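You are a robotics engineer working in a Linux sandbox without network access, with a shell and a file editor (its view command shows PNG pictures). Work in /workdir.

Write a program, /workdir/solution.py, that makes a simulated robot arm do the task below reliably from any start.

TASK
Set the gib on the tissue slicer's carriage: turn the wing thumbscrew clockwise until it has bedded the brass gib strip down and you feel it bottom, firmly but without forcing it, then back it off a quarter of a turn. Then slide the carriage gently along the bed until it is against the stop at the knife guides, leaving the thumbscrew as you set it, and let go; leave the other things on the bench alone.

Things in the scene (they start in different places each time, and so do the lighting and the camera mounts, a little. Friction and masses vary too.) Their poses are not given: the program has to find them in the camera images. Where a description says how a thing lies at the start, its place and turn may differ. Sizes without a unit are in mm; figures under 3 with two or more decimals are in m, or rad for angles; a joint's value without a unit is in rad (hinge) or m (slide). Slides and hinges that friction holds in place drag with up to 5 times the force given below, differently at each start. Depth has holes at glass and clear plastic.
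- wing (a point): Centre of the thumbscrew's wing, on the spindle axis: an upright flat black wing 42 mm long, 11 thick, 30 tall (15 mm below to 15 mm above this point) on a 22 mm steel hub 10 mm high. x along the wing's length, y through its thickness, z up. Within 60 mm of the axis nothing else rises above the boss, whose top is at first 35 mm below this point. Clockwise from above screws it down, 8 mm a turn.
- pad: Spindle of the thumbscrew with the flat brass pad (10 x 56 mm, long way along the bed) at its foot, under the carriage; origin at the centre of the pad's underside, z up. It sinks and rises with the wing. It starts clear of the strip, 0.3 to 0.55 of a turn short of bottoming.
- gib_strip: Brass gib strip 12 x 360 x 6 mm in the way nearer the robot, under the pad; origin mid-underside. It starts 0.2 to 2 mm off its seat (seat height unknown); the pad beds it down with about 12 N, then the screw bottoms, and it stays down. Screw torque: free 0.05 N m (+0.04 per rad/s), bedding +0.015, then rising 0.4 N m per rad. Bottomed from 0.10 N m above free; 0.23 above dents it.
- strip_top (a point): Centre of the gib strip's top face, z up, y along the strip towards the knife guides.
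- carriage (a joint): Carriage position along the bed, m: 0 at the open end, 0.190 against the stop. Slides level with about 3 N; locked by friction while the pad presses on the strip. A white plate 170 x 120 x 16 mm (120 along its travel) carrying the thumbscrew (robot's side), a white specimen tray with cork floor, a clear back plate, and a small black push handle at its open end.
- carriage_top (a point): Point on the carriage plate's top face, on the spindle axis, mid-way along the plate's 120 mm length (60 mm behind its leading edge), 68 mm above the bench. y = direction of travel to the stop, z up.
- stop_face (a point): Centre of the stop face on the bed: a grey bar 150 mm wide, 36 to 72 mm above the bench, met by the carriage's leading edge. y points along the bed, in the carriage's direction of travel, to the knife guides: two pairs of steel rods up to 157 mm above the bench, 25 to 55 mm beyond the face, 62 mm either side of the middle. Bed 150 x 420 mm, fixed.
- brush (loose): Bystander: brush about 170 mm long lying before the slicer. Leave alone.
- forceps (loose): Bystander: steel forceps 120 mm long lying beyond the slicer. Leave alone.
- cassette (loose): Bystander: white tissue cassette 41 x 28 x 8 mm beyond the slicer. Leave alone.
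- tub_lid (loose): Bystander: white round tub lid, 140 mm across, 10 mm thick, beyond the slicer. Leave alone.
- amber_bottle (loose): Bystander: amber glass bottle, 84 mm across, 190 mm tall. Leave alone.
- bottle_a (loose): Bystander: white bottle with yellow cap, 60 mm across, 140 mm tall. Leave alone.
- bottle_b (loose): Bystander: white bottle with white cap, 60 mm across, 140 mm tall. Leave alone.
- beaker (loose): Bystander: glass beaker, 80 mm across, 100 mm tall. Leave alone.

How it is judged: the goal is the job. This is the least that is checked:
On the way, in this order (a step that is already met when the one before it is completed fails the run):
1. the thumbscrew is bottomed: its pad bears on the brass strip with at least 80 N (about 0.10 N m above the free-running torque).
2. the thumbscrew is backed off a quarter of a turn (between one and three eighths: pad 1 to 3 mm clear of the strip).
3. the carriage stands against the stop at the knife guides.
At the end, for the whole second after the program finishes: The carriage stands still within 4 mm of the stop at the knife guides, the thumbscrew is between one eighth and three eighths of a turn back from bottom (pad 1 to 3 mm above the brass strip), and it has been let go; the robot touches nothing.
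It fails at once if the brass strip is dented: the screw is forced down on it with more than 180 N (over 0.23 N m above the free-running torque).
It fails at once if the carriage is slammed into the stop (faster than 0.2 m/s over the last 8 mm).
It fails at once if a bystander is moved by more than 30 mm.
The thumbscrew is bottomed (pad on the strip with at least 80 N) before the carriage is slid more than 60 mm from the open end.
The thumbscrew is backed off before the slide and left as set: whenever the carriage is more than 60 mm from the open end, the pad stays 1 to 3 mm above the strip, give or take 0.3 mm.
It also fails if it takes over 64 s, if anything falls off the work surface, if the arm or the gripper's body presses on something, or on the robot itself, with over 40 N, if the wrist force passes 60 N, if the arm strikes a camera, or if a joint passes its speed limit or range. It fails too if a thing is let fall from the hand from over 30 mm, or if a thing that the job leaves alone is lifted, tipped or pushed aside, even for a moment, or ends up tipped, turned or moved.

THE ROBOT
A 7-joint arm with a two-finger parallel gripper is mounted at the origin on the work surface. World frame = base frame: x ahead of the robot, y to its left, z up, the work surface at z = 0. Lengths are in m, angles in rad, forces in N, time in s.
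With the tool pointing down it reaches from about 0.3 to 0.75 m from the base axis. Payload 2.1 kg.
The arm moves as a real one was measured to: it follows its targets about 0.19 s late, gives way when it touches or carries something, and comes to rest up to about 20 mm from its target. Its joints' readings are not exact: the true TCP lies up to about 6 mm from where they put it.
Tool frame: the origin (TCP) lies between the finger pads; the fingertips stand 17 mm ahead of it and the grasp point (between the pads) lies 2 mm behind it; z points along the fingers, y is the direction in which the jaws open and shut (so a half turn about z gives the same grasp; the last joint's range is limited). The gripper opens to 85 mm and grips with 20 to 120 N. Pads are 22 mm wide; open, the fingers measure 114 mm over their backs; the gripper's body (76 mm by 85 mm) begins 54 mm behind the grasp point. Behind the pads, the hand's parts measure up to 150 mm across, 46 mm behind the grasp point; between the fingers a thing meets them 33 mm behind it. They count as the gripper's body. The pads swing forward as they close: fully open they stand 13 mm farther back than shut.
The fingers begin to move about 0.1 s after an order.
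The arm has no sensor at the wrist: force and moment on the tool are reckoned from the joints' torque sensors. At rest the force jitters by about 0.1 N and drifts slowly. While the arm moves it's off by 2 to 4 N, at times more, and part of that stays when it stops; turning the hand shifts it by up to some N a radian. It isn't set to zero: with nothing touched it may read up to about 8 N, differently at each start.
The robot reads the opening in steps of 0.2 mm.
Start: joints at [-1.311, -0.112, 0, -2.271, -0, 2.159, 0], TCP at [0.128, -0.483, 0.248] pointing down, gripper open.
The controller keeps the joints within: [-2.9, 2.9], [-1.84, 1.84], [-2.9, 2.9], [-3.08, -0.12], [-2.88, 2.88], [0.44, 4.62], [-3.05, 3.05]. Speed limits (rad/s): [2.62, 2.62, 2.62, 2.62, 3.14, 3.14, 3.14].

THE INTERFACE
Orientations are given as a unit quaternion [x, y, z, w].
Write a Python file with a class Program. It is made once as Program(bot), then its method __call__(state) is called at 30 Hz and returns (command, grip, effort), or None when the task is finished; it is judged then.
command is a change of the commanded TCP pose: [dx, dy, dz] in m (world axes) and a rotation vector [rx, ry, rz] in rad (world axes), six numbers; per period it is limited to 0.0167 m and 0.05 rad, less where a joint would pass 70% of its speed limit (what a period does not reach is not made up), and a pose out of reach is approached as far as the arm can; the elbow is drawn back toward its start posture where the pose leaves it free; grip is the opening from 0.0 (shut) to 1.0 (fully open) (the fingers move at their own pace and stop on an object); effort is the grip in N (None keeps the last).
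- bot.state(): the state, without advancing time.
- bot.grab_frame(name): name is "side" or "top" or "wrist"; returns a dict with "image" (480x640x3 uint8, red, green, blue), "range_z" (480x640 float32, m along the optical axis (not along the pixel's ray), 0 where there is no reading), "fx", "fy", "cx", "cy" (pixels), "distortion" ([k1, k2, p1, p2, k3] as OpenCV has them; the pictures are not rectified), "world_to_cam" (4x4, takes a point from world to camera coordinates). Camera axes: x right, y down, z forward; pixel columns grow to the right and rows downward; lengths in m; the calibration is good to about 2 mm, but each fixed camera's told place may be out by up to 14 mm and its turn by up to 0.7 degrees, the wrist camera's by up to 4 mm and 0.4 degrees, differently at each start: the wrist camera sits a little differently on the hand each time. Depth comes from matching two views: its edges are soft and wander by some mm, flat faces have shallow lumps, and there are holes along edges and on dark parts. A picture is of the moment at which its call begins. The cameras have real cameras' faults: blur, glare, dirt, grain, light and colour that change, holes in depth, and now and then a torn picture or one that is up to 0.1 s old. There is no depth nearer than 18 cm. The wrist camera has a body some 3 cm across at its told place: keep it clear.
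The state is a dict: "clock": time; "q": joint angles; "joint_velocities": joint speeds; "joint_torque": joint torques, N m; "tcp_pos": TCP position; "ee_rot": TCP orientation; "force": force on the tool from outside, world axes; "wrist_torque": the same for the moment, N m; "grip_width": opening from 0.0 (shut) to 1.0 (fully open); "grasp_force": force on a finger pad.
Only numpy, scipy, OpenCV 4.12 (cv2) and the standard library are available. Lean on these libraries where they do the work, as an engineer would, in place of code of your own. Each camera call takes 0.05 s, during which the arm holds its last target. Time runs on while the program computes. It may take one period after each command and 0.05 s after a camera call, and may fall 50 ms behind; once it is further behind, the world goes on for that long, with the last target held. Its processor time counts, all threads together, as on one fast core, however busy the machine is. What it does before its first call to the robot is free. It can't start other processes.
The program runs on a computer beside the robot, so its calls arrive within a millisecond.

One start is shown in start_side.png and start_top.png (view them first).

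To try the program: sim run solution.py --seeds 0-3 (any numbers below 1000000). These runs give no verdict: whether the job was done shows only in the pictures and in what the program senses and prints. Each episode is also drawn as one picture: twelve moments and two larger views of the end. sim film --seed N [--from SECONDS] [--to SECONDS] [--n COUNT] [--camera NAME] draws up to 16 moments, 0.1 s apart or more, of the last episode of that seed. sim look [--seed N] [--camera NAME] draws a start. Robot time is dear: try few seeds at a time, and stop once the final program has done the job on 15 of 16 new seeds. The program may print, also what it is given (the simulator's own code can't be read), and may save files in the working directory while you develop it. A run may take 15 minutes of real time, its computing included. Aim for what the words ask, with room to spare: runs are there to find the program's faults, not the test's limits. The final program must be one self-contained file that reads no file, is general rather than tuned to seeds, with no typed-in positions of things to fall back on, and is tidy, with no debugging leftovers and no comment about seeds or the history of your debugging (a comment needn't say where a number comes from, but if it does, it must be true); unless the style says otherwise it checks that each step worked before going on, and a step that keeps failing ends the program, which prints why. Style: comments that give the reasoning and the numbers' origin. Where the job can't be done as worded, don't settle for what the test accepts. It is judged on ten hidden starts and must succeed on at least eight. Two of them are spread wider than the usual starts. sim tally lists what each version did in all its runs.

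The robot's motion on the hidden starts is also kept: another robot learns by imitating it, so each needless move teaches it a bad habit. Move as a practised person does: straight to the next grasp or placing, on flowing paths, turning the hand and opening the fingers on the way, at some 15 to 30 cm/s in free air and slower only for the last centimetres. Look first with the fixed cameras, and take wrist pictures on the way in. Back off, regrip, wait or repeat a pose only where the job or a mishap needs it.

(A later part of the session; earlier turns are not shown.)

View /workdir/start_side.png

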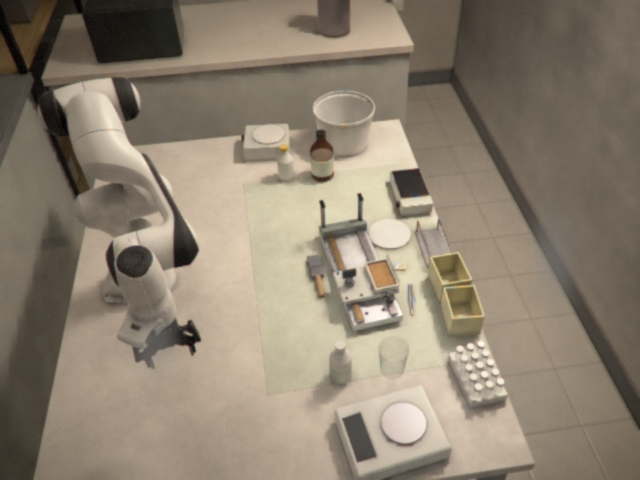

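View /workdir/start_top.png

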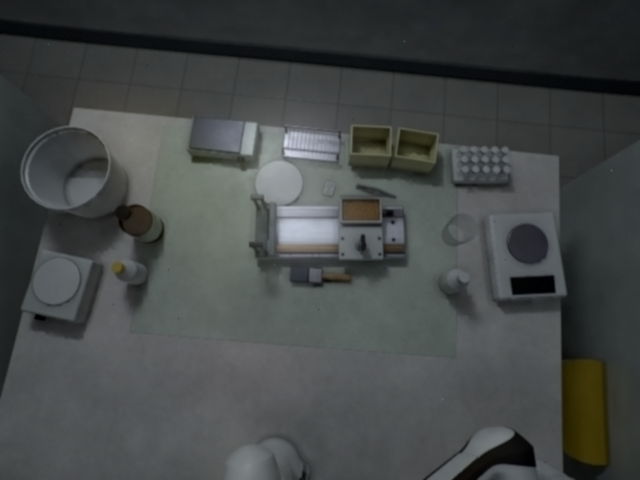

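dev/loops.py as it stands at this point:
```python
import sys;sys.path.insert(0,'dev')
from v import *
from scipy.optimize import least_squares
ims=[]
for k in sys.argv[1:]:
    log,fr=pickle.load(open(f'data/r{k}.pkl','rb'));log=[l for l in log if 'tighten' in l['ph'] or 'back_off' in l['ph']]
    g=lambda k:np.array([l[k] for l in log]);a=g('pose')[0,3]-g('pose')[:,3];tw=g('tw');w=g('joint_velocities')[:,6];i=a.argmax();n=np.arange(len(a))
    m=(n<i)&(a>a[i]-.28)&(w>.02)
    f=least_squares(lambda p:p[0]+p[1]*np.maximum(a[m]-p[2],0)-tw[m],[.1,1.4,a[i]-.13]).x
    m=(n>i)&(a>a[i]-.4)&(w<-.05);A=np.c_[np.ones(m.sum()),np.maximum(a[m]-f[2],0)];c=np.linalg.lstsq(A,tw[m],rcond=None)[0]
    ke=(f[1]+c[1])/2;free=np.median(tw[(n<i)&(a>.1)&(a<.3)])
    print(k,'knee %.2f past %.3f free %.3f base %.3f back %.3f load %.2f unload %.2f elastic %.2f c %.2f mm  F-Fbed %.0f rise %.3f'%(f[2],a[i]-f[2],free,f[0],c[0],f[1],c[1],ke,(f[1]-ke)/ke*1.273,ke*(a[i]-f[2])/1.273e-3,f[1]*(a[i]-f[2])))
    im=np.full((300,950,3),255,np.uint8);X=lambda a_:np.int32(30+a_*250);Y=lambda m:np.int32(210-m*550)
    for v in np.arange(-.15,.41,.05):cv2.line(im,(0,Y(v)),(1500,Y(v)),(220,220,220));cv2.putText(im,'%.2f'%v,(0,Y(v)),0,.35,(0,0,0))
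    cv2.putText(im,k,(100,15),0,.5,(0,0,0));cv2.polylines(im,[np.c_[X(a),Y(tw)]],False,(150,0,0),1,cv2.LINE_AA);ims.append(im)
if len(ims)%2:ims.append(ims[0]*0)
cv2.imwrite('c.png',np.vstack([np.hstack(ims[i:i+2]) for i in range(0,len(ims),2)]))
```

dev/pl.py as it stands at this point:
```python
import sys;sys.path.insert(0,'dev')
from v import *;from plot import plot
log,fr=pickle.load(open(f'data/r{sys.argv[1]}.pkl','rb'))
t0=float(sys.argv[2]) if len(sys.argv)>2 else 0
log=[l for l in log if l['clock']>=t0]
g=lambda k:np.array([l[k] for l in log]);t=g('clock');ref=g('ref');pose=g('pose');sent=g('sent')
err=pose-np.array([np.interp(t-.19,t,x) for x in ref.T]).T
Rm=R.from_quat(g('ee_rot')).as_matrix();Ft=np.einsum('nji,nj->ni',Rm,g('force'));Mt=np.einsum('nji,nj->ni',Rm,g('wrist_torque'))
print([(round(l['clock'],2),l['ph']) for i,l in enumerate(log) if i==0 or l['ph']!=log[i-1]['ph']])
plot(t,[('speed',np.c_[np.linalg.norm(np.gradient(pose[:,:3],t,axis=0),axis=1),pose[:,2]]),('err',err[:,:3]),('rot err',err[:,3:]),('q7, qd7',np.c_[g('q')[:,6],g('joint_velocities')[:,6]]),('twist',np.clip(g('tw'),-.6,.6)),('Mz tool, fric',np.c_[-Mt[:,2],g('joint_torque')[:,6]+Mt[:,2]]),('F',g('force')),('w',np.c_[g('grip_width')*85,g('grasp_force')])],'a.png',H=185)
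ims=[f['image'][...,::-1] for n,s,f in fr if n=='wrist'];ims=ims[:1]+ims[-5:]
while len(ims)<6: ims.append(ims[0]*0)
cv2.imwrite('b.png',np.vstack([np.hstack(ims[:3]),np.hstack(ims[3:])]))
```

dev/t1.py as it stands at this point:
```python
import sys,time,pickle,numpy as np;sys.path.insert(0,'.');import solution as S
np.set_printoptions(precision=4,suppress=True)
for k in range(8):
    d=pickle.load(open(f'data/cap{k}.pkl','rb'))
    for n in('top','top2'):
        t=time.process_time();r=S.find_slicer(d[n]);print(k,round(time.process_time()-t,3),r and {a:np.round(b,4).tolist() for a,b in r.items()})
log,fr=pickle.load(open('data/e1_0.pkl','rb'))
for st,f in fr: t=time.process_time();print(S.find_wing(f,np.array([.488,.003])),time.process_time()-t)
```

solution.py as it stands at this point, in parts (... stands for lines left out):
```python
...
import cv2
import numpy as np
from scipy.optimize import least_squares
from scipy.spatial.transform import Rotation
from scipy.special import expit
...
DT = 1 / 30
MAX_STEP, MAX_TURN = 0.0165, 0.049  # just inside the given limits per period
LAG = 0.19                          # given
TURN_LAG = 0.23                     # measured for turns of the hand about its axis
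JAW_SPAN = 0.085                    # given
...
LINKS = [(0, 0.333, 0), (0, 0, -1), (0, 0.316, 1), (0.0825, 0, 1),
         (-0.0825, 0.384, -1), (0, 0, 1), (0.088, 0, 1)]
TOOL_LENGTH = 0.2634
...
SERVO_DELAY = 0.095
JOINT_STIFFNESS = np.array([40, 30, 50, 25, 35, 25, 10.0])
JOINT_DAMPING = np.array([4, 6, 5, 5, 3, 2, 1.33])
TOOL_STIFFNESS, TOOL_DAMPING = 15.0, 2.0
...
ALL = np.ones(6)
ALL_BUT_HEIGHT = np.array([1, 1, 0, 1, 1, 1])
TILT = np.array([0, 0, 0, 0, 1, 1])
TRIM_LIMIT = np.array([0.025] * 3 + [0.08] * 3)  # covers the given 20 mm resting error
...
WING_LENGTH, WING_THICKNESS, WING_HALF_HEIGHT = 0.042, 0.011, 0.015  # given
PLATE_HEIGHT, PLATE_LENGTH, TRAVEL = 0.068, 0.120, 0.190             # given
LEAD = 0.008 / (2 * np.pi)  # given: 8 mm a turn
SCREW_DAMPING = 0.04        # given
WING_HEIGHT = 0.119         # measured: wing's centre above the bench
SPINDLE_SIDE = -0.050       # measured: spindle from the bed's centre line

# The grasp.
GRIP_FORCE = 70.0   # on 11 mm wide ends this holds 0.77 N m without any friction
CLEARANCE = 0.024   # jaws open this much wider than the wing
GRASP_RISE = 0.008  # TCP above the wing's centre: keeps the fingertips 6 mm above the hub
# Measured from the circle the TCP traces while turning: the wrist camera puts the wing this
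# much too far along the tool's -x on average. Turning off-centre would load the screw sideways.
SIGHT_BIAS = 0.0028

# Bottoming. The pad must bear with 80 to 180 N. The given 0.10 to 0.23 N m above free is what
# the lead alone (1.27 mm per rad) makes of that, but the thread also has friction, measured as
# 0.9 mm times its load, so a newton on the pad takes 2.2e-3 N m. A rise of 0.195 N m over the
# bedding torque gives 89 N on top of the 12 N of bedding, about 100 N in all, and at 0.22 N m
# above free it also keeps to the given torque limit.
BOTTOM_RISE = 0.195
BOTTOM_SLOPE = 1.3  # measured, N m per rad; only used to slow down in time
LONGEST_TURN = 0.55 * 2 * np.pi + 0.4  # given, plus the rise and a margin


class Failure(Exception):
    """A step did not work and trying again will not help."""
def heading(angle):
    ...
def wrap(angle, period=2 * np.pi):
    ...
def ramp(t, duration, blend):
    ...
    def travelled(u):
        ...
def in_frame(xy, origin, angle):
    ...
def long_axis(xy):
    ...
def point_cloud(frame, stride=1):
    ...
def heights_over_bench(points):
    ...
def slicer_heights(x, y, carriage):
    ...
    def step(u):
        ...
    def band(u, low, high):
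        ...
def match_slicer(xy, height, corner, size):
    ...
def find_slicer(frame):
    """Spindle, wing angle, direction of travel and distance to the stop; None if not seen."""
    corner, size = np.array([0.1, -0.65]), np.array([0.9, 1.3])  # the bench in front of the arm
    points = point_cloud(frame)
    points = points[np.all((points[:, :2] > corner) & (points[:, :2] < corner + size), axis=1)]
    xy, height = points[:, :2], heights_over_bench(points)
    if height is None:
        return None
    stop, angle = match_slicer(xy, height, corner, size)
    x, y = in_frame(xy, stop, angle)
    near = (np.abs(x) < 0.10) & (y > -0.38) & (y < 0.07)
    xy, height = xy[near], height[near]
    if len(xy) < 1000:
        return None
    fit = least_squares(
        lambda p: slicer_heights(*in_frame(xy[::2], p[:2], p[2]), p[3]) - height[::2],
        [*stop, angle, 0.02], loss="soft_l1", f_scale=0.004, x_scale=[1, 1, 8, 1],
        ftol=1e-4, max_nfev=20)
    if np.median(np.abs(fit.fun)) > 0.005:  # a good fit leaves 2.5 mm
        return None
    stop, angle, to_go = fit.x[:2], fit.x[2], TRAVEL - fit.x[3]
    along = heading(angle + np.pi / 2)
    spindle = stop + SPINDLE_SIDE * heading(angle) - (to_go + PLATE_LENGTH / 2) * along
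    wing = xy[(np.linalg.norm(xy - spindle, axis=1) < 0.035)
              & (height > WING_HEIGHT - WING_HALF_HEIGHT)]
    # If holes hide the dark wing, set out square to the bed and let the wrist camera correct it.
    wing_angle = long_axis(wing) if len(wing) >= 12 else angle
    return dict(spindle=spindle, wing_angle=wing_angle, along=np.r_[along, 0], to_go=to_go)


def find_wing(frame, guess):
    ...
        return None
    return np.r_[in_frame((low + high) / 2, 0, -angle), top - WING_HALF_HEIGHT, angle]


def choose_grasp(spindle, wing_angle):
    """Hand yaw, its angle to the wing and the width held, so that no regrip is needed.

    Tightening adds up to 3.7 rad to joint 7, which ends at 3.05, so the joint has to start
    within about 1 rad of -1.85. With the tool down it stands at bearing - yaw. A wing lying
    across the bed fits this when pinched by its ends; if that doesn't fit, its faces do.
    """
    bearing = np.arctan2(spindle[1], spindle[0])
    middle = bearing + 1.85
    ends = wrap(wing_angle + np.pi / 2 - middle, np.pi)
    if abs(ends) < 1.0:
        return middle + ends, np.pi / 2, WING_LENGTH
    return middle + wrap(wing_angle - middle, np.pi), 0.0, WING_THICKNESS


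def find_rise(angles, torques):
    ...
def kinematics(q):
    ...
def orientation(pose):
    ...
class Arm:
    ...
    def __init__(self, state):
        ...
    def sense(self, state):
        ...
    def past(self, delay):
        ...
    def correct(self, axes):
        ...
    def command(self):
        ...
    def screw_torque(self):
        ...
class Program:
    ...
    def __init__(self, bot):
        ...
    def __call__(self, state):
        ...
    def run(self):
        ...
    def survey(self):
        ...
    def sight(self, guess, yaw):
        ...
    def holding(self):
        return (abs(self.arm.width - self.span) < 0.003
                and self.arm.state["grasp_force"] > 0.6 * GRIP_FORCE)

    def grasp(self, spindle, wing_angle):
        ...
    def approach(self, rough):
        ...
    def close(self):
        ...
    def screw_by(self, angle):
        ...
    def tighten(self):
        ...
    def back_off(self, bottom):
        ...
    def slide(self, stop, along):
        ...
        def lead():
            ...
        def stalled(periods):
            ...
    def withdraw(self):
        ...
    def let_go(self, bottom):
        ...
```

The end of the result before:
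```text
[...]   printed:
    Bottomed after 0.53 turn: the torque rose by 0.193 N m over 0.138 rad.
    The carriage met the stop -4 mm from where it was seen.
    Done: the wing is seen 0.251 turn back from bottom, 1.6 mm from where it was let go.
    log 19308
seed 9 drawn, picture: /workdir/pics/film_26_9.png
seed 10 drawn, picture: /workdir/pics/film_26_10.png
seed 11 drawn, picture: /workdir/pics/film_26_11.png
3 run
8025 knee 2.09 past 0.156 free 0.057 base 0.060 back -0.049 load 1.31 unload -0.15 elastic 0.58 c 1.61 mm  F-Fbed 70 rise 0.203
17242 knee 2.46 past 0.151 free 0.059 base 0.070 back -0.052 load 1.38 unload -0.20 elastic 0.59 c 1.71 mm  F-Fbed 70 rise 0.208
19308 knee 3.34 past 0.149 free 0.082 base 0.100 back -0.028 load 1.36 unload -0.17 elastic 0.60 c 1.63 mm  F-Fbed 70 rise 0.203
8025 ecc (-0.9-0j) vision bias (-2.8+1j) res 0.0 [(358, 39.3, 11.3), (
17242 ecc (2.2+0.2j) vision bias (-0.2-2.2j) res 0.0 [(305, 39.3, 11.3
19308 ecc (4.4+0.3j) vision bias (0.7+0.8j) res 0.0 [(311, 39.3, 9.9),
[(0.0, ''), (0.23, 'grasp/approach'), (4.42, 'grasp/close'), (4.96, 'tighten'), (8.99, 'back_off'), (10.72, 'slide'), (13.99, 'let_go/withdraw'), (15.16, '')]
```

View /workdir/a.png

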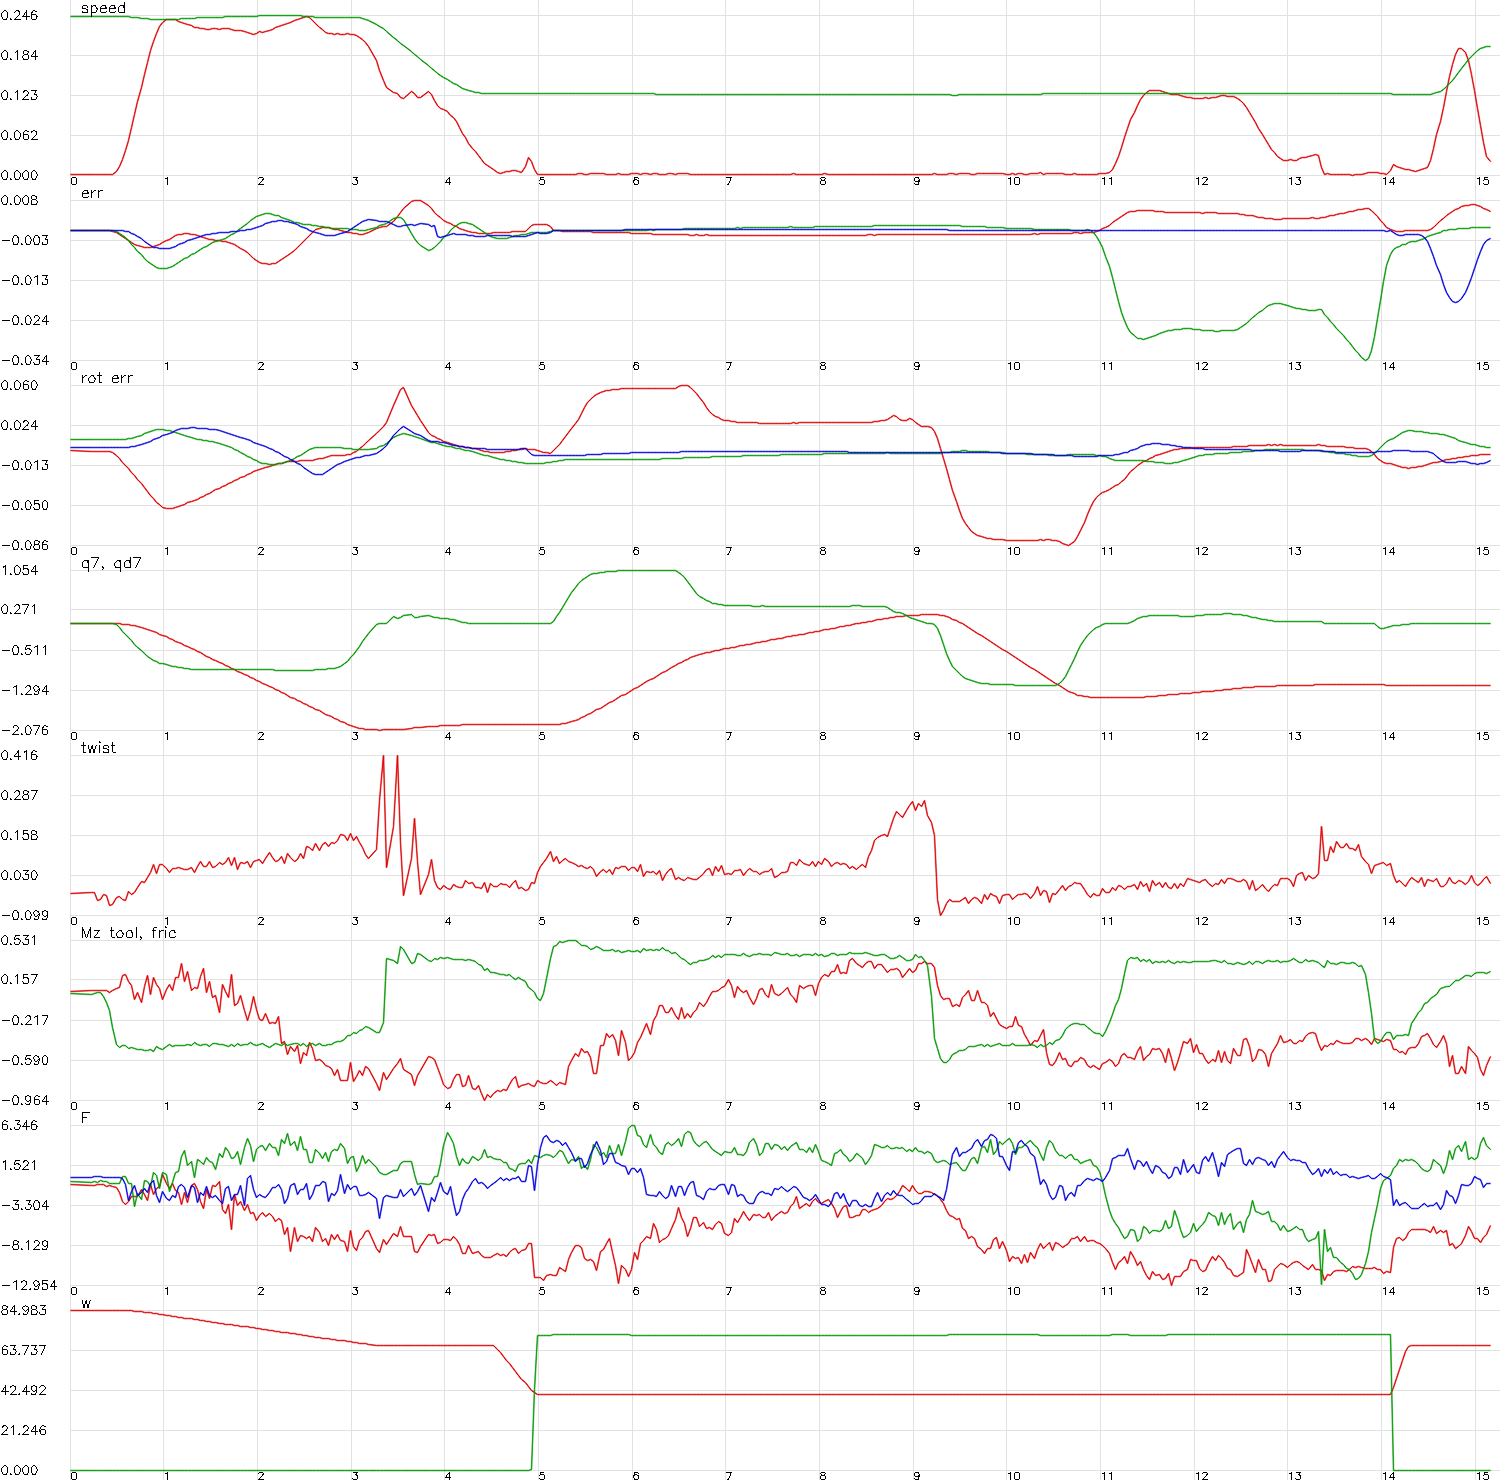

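```bash
cd /workdir; python3 - <<'E'
s=open('solution.py').read()
s=s.replace("SIGHT_BIAS = 0.0028","SIGHT_BIAS = 0.002")
a=s.index("# Bottoming.");b=s.index("BOTTOM_RISE =")
s=s[:a]+'''# Bottoming. The pad must bear with 80 to 180 N. The given 0.10 to 0.23 N m above free is what
# the lead alone (1.27 mm per rad) makes of that, but the thread also has friction, measured as
# 0.9 mm times its load, so a newton on the pad takes 2.2e-3 N m. A rise of about 0.2 N m over
# the bedding torque adds 90 N to the 12 N of bedding: the top of the given range of torque,
# but with room on both sides in force.
'''+s[b:]
open('solution.py','w').write(s)
E
cat > dev/m1.py <<'E'

def choose_grasp(spindle, wing_angle):
    return wrap(wing_angle-1.3,np.pi)+1.3 if wrap(wing_angle,np.pi)>0 else wrap(wing_angle,np.pi)+np.pi, 0.0, WING_THICKNESS
E
cat > dev/m2.py <<'E'

_fw=find_wing;_n=[0]
def find_wing(f,g):
    _n[0]+=1;w=_fw(f,g)
    if _n[0]<=6: return None
    if w is not None and not _closed[0]: w=w+[0,0,.034,0]
    return w
_closed=[False];_c=Program.close
def _close(s):
    r=yield from _c(s);_closed[0]=True;print('close',r,s.arm.now);return r
Program.close=_close
E
cat solution.py dev/m1.py dev/tail.py > dev/w.py; sim run dev/w.py --seeds 4 | tee out.txt;  python3 dev/loops.py $(grep ' log ' out.txt | awk '{print $2}')
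cat solution.py dev/m2.py dev/tail.py > dev/w.py; sim run dev/w.py --seeds 6
cat > dev/t2.py <<'E'
import sys,time,pickle,numpy as np;sys.path.insert(0,'.');import solution as S
from scipy.spatial.transform import Rotation as R
rng=np.random.default_rng(0);worst=[]
for k in range(8):
    f=pickle.load(open(f'data/cap{k}.pkl','rb'))['top'];r0=S.find_slicer(f)
    for _ in range(8):
        T=np.eye(4);an=rng.uniform(-.7,.7);T[:3,:3]=R.from_euler('z',an).as_matrix();new=np.array([rng.uniform(.38,.68),rng.uniform(-.35,.2)]);T[:2,3]=new-T[:2,:2]@r0['spindle']
        g=dict(f,world_to_cam=f['world_to_cam']@np.linalg.inv(T));r=S.find_slicer(g)
        worst.append((np.linalg.norm(r['spindle']-new),abs(r['to_go']-r0['to_go']),np.linalg.norm(r['along']-T[:3,:3]@r0['along']),abs(S.wrap(r['wing_angle']-r0['wing_angle']-an,np.pi))) if r else (9,9,9,9))
print(np.max(worst,0))
print(S.find_slicer(dict(f,range_z=f['range_z']*0)),S.find_wing(dict(f,range_z=f['range_z']*0),np.zeros(2)))
E
python3 dev/t2.py
```

```text
seed 4: ran (21.07 s, 0.15 s of it while the program computed)
  peaks (forces smoothed over 0.04 s; joint_speed as a share of its limit): {'wrist_N': 48.77, 'joint_speed': 0.68}
  printed:
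    Bottomed after 0.38 turn: the torque rose by 0.193 N m over 0.204 rad.
    The carriage met the stop -1 mm from where it was seen.
    Stopped: after letting go, the wing is not seen as it was left.
    log 45988
seed 4 drawn, picture: /workdir/pics/film_27_4.png
1 run
45988 knee 2.42 past 0.179 free -3.467 base -2.206 back -3.616 load 1.01 unload 3.17 elastic 2.09 c -0.66 mm  F-Fbed 294 rise 0.181
seed 6: ran (22.16 s, 0.07 s of it while the program computed)
  peaks (forces smoothed over 0.04 s; joint_speed as a share of its limit): {'wrist_N': 19.04, 'joint_speed': 0.4}
  printed:
    close False 6.2417
    close True 9.975
    Bottomed after 0.38 turn: the torque rose by 0.186 N m over 0.128 rad.
    The carriage met the stop +1 mm from where it was seen.
    Done: the wing is seen 0.248 turn back from bottom, 0.5 mm from where it was let go.
    log 177
seed 6 drawn, picture: /workdir/pics/film_28_6.png
1 run
[0.00025185 0.00039197 0.00115306 0.00927567]
None None
```

```bash
cd /workdir; python3 - <<'E'
s=open('solution.py').read()
s=s.replace('''    Tightening adds up to 3.7 rad to joint 7, which ends at 3.05, so the joint has to start
    within about 1 rad of -1.85. With the tool down it stands at bearing - yaw. A wing lying
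    across the bed fits this when pinched by its ends; if that doesn't fit, its faces do.
''','''    Tightening adds up to 3.7 rad to joint 7, which ends at +-3.05. Starting it within 0.85 rad
    of -1.85 leaves 0.35 rad to spare at both ends; with the tool down it stands at bearing - yaw.
    A wing lying across the bed fits this when pinched by its ends; if not, its faces do.
''').replace("if abs(ends) < 1.0:","if abs(ends) < 0.85:")
open('solution.py','w').write(s)
E
cat > dev/m1.py <<'E'

def choose_grasp(spindle, wing_angle):
    return wrap(wing_angle,np.pi), 0.0, WING_THICKNESS
E
cat solution.py dev/m1.py dev/tail.py > dev/w.py; sim run dev/w.py --seeds 4 | tee out.txt;  python3 dev/loops.py $(grep ' log ' out.txt | awk '{print $2}'); python3 dev/pl.py 45988
```

View /workdir/a.png

```text
seed 4: ran (15.3 s, 0.15 s of it while the program computed)
  peaks (forces smoothed over 0.04 s; joint_speed as a share of its limit): {'wrist_N': 17.83, 'joint_speed': 0.4}
  printed:
    Bottomed after 0.33 turn: the torque rose by 0.187 N m over 0.151 rad.
    The carriage met the stop -1 mm from where it was seen.
    Done: the wing is seen 0.255 turn back from bottom, 2.7 mm from where it was let go.
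    log 45988
seed 4 drawn, picture: /workdir/pics/film_29_4.png
1 run
45988 knee 2.06 past 0.160 free 0.059 base 0.079 back -0.047 load 1.26 unload 0.94 elastic 1.10 c 0.19 mm  F-Fbed 138 rise 0.202
[(0.0, ''), (0.23, 'grasp/approach'), (3.45, 'grasp/close'), (3.95, 'tighten'), (7.98, 'back_off'), (9.72, 'slide'), (12.72, 'let_go/withdraw'), (13.85, '')]
```

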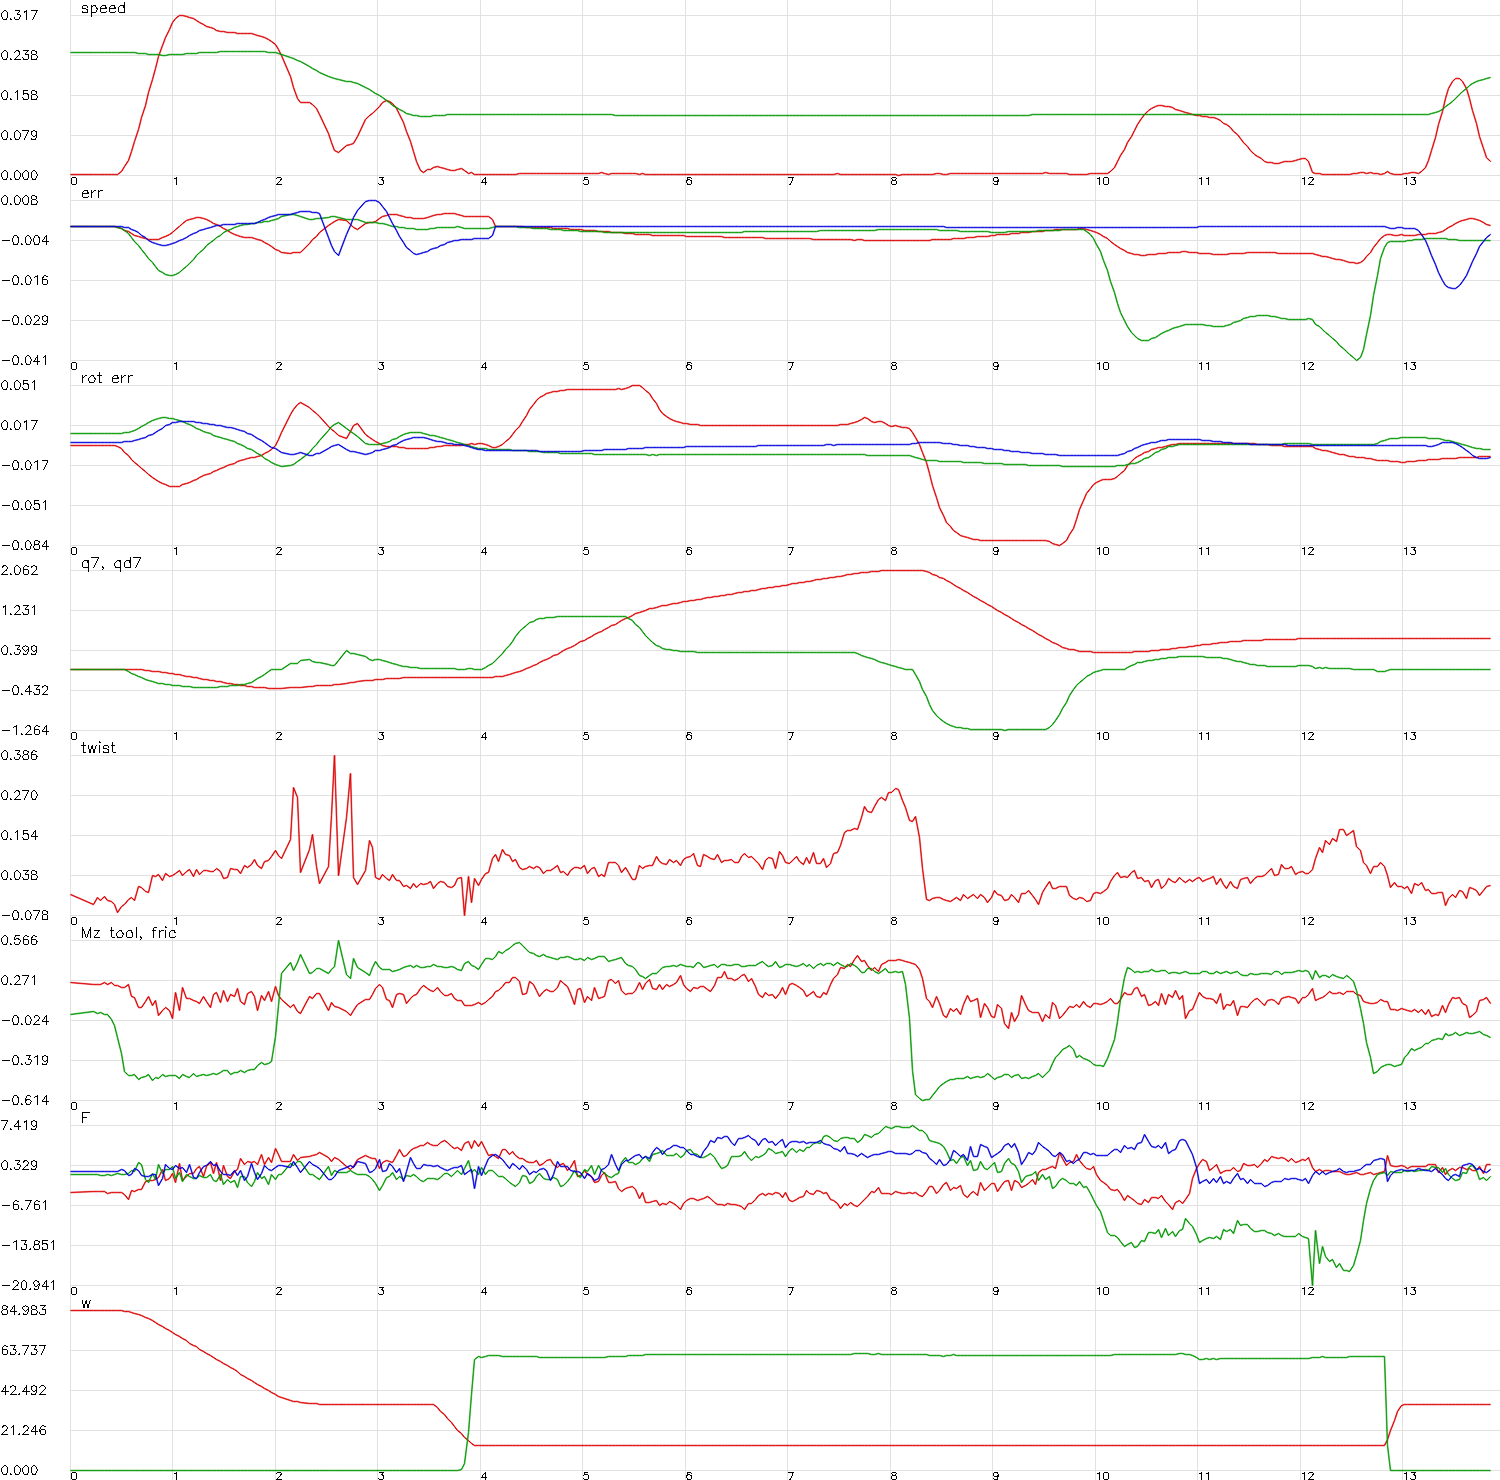

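```bash
cd /workdir; sed -i 's/return (abs(self.arm.width - self.span) < 0.003/return (abs(self.arm.width - self.span) < 0.004/' solution.py; awk 'length>100' solution.py; sim run solution.py --seeds 100-107
```

```text
seed 100: ran (17.08 s, 0.15 s of it while the program computed)
  peaks (forces smoothed over 0.04 s; joint_speed as a share of its limit): {'wrist_N': 9.29, 'joint_speed': 0.4}
  printed:
    Bottomed after 0.40 turn: the torque rose by 0.187 N m over 0.143 rad.
    The carriage met the stop +0 mm from where it was seen.
    Done: the wing is seen 0.254 turn back from bottom, 2.8 mm from where it was let go.
seed 101: ran (15.84 s, 0.14 s of it while the program computed)
  peaks (forces smoothed over 0.04 s; joint_speed as a share of its limit): {'wrist_N': 18.33, 'joint_speed': 0.39}
  printed:
    Bottomed after 0.33 turn: the torque rose by 0.189 N m over 0.141 rad.
    The carriage met the stop +0 mm from where it was seen.
    Done: the wing is seen 0.251 turn back from bottom, 2.4 mm from where it was let go.
seed 102: ran (15.76 s, 0.17 s of it while the program computed)
  peaks (forces smoothed over 0.04 s; joint_speed as a share of its limit): {'wrist_N': 13.39, 'joint_speed': 0.4}
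  printed:
    Bottomed after 0.33 turn: the torque rose by 0.190 N m over 0.149 rad.
    The carriage met the stop +2 mm from where it was seen.
    Done: the wing is seen 0.255 turn back from bottom, 1.7 mm from where it was let go.
seed 103: ran (18.84 s, 0.14 s of it while the program computed)
  peaks (forces smoothed over 0.04 s; joint_speed as a share of its limit): {'wrist_N': 20.49, 'joint_speed': 0.39}
  printed:
    Bottomed after 0.48 turn: the torque rose by 0.188 N m over 0.137 rad.
    The carriage met the stop +1 mm from where it was seen.
    Done: the wing is seen 0.248 turn back from bottom, 2.9 mm from where it was let go.
seed 104: ran (17.62 s, 0.12 s of it while the program computed)
  peaks (forces smoothed over 0.04 s; joint_speed as a share of its limit): {'wrist_N': 15.22, 'joint_speed': 0.4}
  printed:
    Bottomed after 0.43 turn: the torque rose by 0.194 N m over 0.139 rad.
    The carriage met the stop +1 mm from where it was seen.
    Done: the wing is seen 0.255 turn back from bottom, 2.3 mm from where it was let go.
seed 105: ran (16.14 s, 0.14 s of it while the program computed)
  peaks (forces smoothed over 0.04 s; joint_speed as a share of its limit): {'wrist_N': 19.37, 'joint_speed': 0.39}
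  printed:
    Bottomed after 0.33 turn: the torque rose by 0.191 N m over 0.150 rad.
    The carriage met the stop +1 mm from where it was seen.
    Done: the wing is seen 0.249 turn back from bottom, 3.0 mm from where it was let go.
seed 106: ran (15.39 s, 0.12 s of it while the program computed)
  peaks (forces smoothed over 0.04 s; joint_speed as a share of its limit): {'wrist_N': 18.45, 'joint_speed': 0.39}
  printed:
    Bottomed after 0.32 turn: the torque rose by 0.193 N m over 0.141 rad.
    The carriage met the stop +0 mm from where it was seen.
    Done: the wing is seen 0.246 turn back from bottom, 1.2 mm from where it was let go.
seed 107: ran (18.26 s, 0.12 s of it while the program computed)
  peaks (forces smoothed over 0.04 s; joint_speed as a share of its limit): {'wrist_N': 13.71, 'joint_speed': 0.39}
  printed:
    Bottomed after 0.44 turn: the torque rose by 0.188 N m over 0.161 rad.
    The carriage met the stop +2 mm from where it was seen.
    Done: the wing is seen 0.248 turn back from bottom, 2.8 mm from where it was let go.
seed 100 drawn, picture: /workdir/pics/film_37_100.png
seed 101 drawn, picture: /workdir/pics/film_37_101.png
seed 102 drawn, picture: /workdir/pics/film_37_102.png
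seed 103 drawn, picture: /workdir/pics/film_37_103.png
seed 104 drawn, picture: /workdir/pics/film_37_104.png
seed 105 drawn, picture: /workdir/pics/film_37_105.png
seed 106 drawn, picture: /workdir/pics/film_37_106.png
seed 107 drawn, picture: /workdir/pics/film_37_107.png
8 run
```

```bash
cd /workdir; sim run solution.py --seeds 108-115; sim tally | tail -4; python3 - <<'E'
import cv2,glob,numpy as np
ims=[]
for s in range(100,116):
    im=cv2.imread(glob.glob(f'pics/film_*_{s}.png')[0])[675:,:600];im=cv2.resize(im,(480,360),interpolation=cv2.INTER_AREA)
    im=np.clip(im*(130/im.mean()),0,255).astype(np.uint8);cv2.putText(im,str(s),(400,25),0,.8,(0,0,255),2);ims.append(im)
cv2.imwrite('b.png',np.vstack([np.hstack(ims[i:i+4]) for i in range(0,16,4)]))
E
```

View /workdir/b.png

```text
seed 108: ran (15.69 s, 0.17 s of it while the program computed)
  peaks (forces smoothed over 0.04 s; joint_speed as a share of its limit): {'wrist_N': 12.72, 'joint_speed': 0.4}
  printed:
    Bottomed after 0.32 turn: the torque rose by 0.189 N m over 0.135 rad.
    The carriage met the stop +0 mm from where it was seen.
    Done: the wing is seen 0.248 turn back from bottom, 1.9 mm from where it was let go.
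seed 109: ran (15.78 s, 0.15 s of it while the program computed)
  peaks (forces smoothed over 0.04 s; joint_speed as a share of its limit): {'wrist_N': 12.81, 'joint_speed': 0.4}
  printed:
    Bottomed after 0.32 turn: the torque rose by 0.190 N m over 0.141 rad.
    The carriage met the stop +3 mm from where it was seen.
    Done: the wing is seen 0.256 turn back from bottom, 2.6 mm from where it was let go.
seed 110: ran (17.94 s, 0.17 s of it while the program computed)
  peaks (forces smoothed over 0.04 s; joint_speed as a share of its limit): {'wrist_N': 18.92, 'joint_speed': 0.39}
  printed:
    Bottomed after 0.42 turn: the torque rose by 0.188 N m over 0.153 rad.
    The carriage met the stop -2 mm from where it was seen.
    Done: the wing is seen 0.254 turn back from bottom, 3.7 mm from where it was let go.
seed 111: ran (16.57 s, 0.17 s of it while the program computed)
  peaks (forces smoothed over 0.04 s; joint_speed as a share of its limit): {'wrist_N': 16.69, 'joint_speed': 0.4}
  printed:
    Bottomed after 0.35 turn: the torque rose by 0.202 N m over 0.169 rad.
    The carriage met the stop +1 mm from where it was seen.
    Done: the wing is seen 0.250 turn back from bottom, 1.7 mm from where it was let go.
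seed 112: ran (15.97 s, 0.11 s of it while the program computed)
  peaks (forces smoothed over 0.04 s; joint_speed as a share of its limit): {'wrist_N': 16.09, 'joint_speed': 0.4}
  printed:
    Bottomed after 0.34 turn: the torque rose by 0.192 N m over 0.144 rad.
    The carriage met the stop +2 mm from where it was seen.
    Done: the wing is seen 0.255 turn back from bottom, 1.4 mm from where it was let go.
seed 113: ran (17.97 s, 0.1 s of it while the program computed)
  peaks (forces smoothed over 0.04 s; joint_speed as a share of its limit): {'wrist_N': 14.66, 'joint_speed': 0.4}
  printed:
    Bottomed after 0.42 turn: the torque rose by 0.194 N m over 0.158 rad.
    The carriage met the stop +3 mm from where it was seen.
    Done: the wing is seen 0.249 turn back from bottom, 1.7 mm from where it was let go.
seed 114: ran (17.75 s, 0.15 s of it while the program computed)
  peaks (forces smoothed over 0.04 s; joint_speed as a share of its limit): {'wrist_N': 20.28, 'joint_speed': 0.4}
  printed:
    Bottomed after 0.44 turn: the torque rose by 0.199 N m over 0.148 rad.
    The carriage met the stop +2 mm from where it was seen.
    Done: the wing is seen 0.248 turn back from bottom, 1.8 mm from where it was let go.
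seed 115: ran (17.43 s, 0.15 s of it while the program computed)
  peaks (forces smoothed over 0.04 s; joint_speed as a share of its limit): {'wrist_N': 15.3, 'joint_speed': 0.39}
  printed:
    Bottomed after 0.39 turn: the torque rose by 0.192 N m over 0.143 rad.
    The carriage met the stop +3 mm from where it was seen.
    Done: the wing is seen 0.246 turn back from bottom, 3.8 mm from where it was let go.
seed 108 drawn, picture: /workdir/pics/film_45_108.png
seed 109 drawn, picture: /workdir/pics/film_45_109.png
seed 110 drawn, picture: /workdir/pics/film_45_110.png
seed 111 drawn, picture: /workdir/pics/film_45_111.png
seed 112 drawn, picture: /workdir/pics/film_45_112.png
seed 113 drawn, picture: /workdir/pics/film_45_113.png
seed 114 drawn, picture: /workdir/pics/film_45_114.png
seed 115 drawn, picture: /workdir/pics/film_45_115.png
8 run
version 10, dev/w.py: 1 runs, on seeds 4; peak wrist force 49 N, highest fall 0 mm, largest shift of a thing to be left alone 0 mm
version 11, dev/w.py: 1 runs, on seeds 6; peak wrist force 19 N, highest fall 0 mm, largest shift of a thing to be left alone 0 mm
version 12, dev/w.py: 1 runs, on seeds 4; peak wrist force 18 N, highest fall 0 mm, largest shift of a thing to be left alone 0 mm
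version 13, solution.py as it stands: 16 runs, on seeds 100-115; peak wrist force 20 N, highest fall 0 mm, largest shift of a thing to be left alone 0 mm
```

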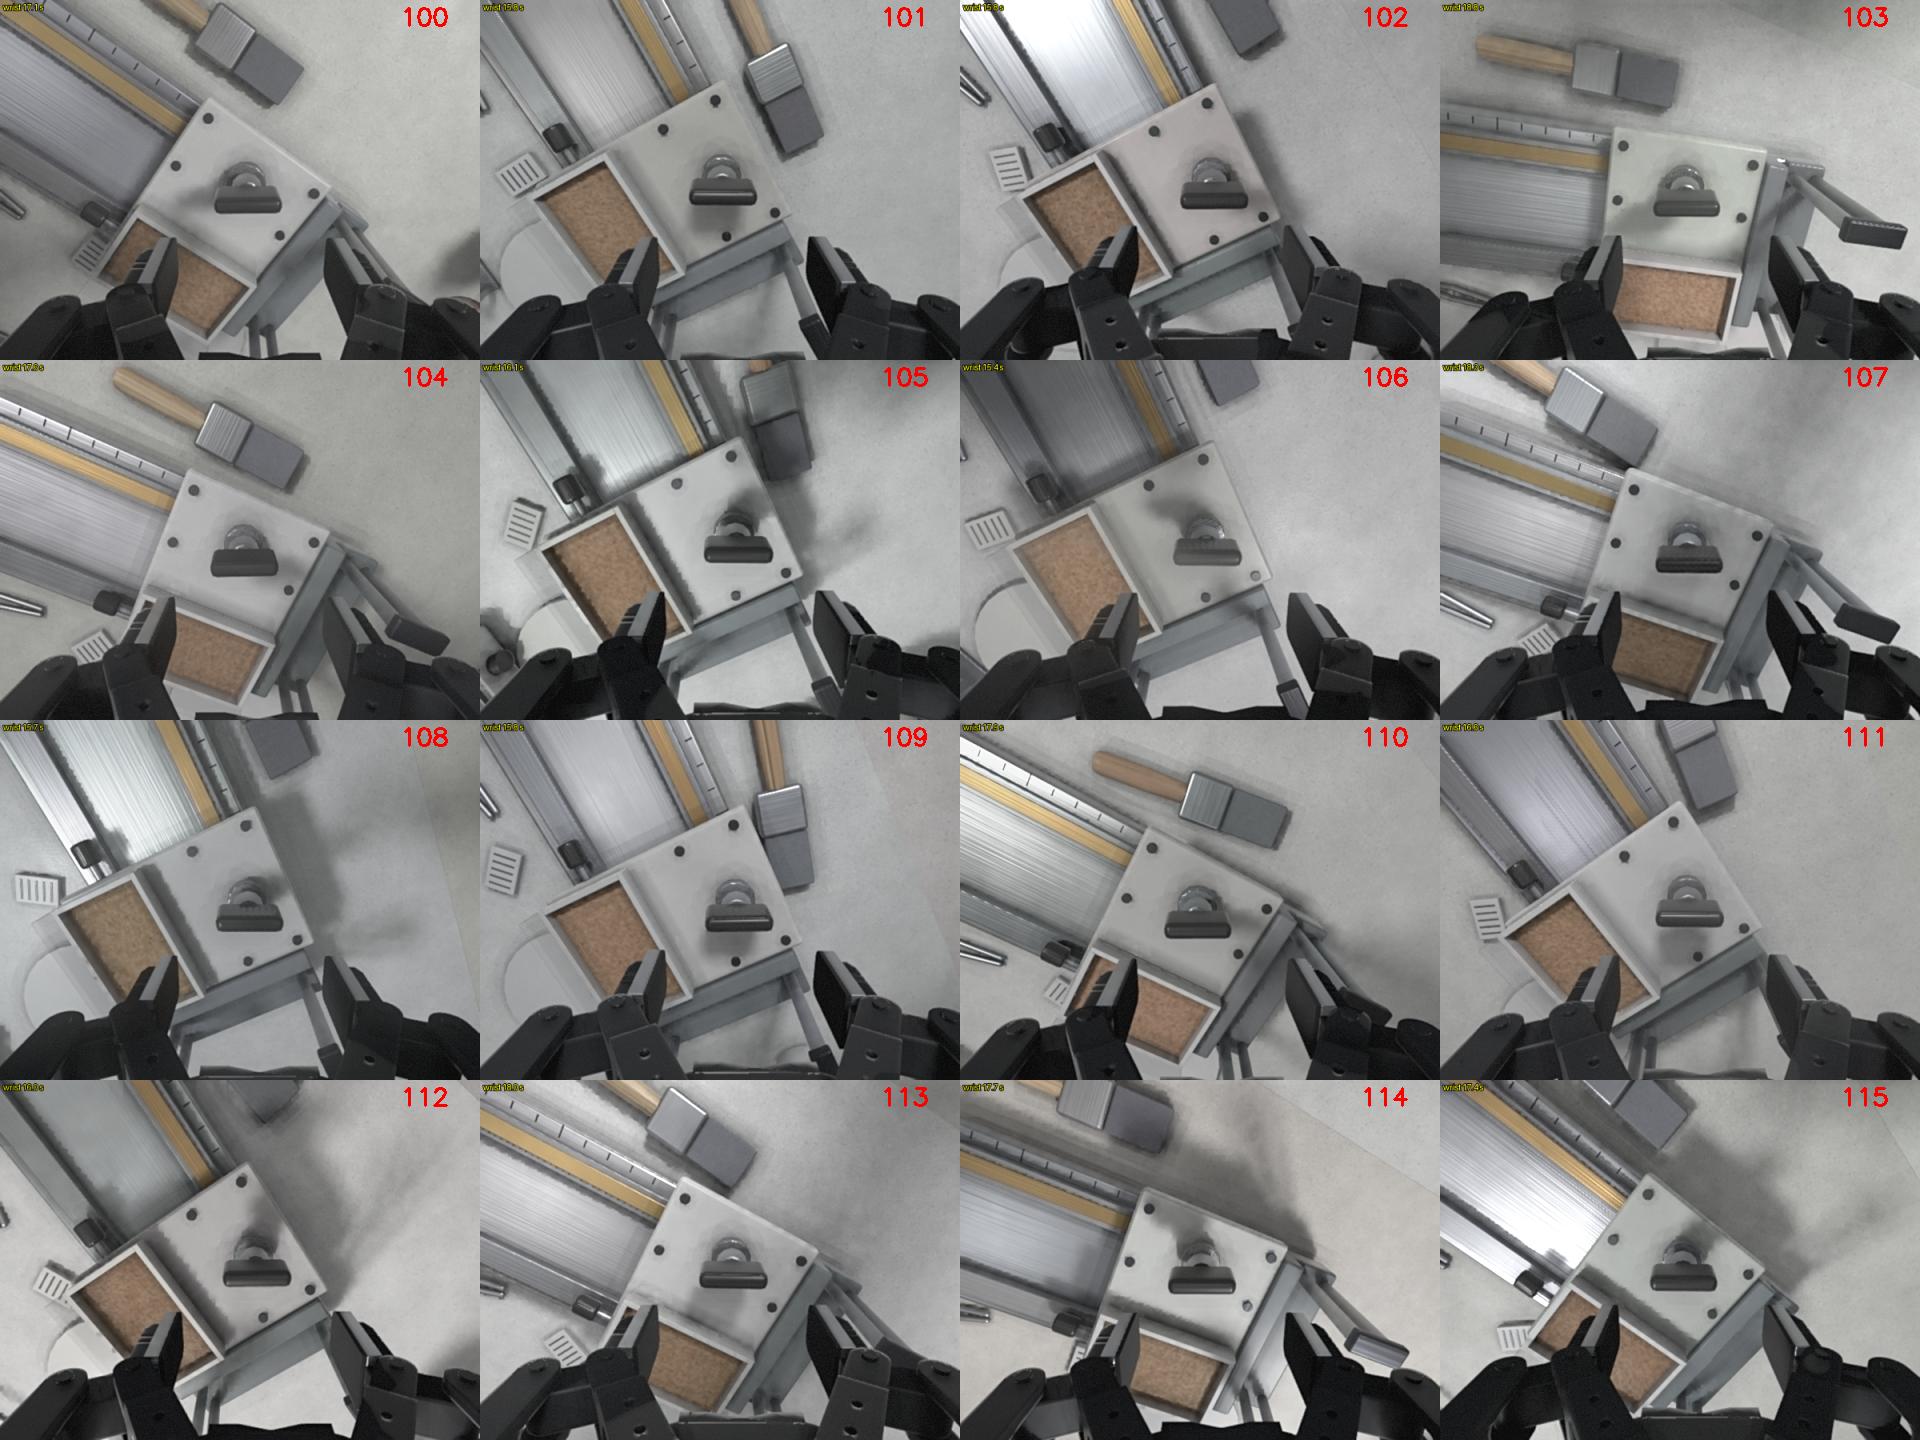

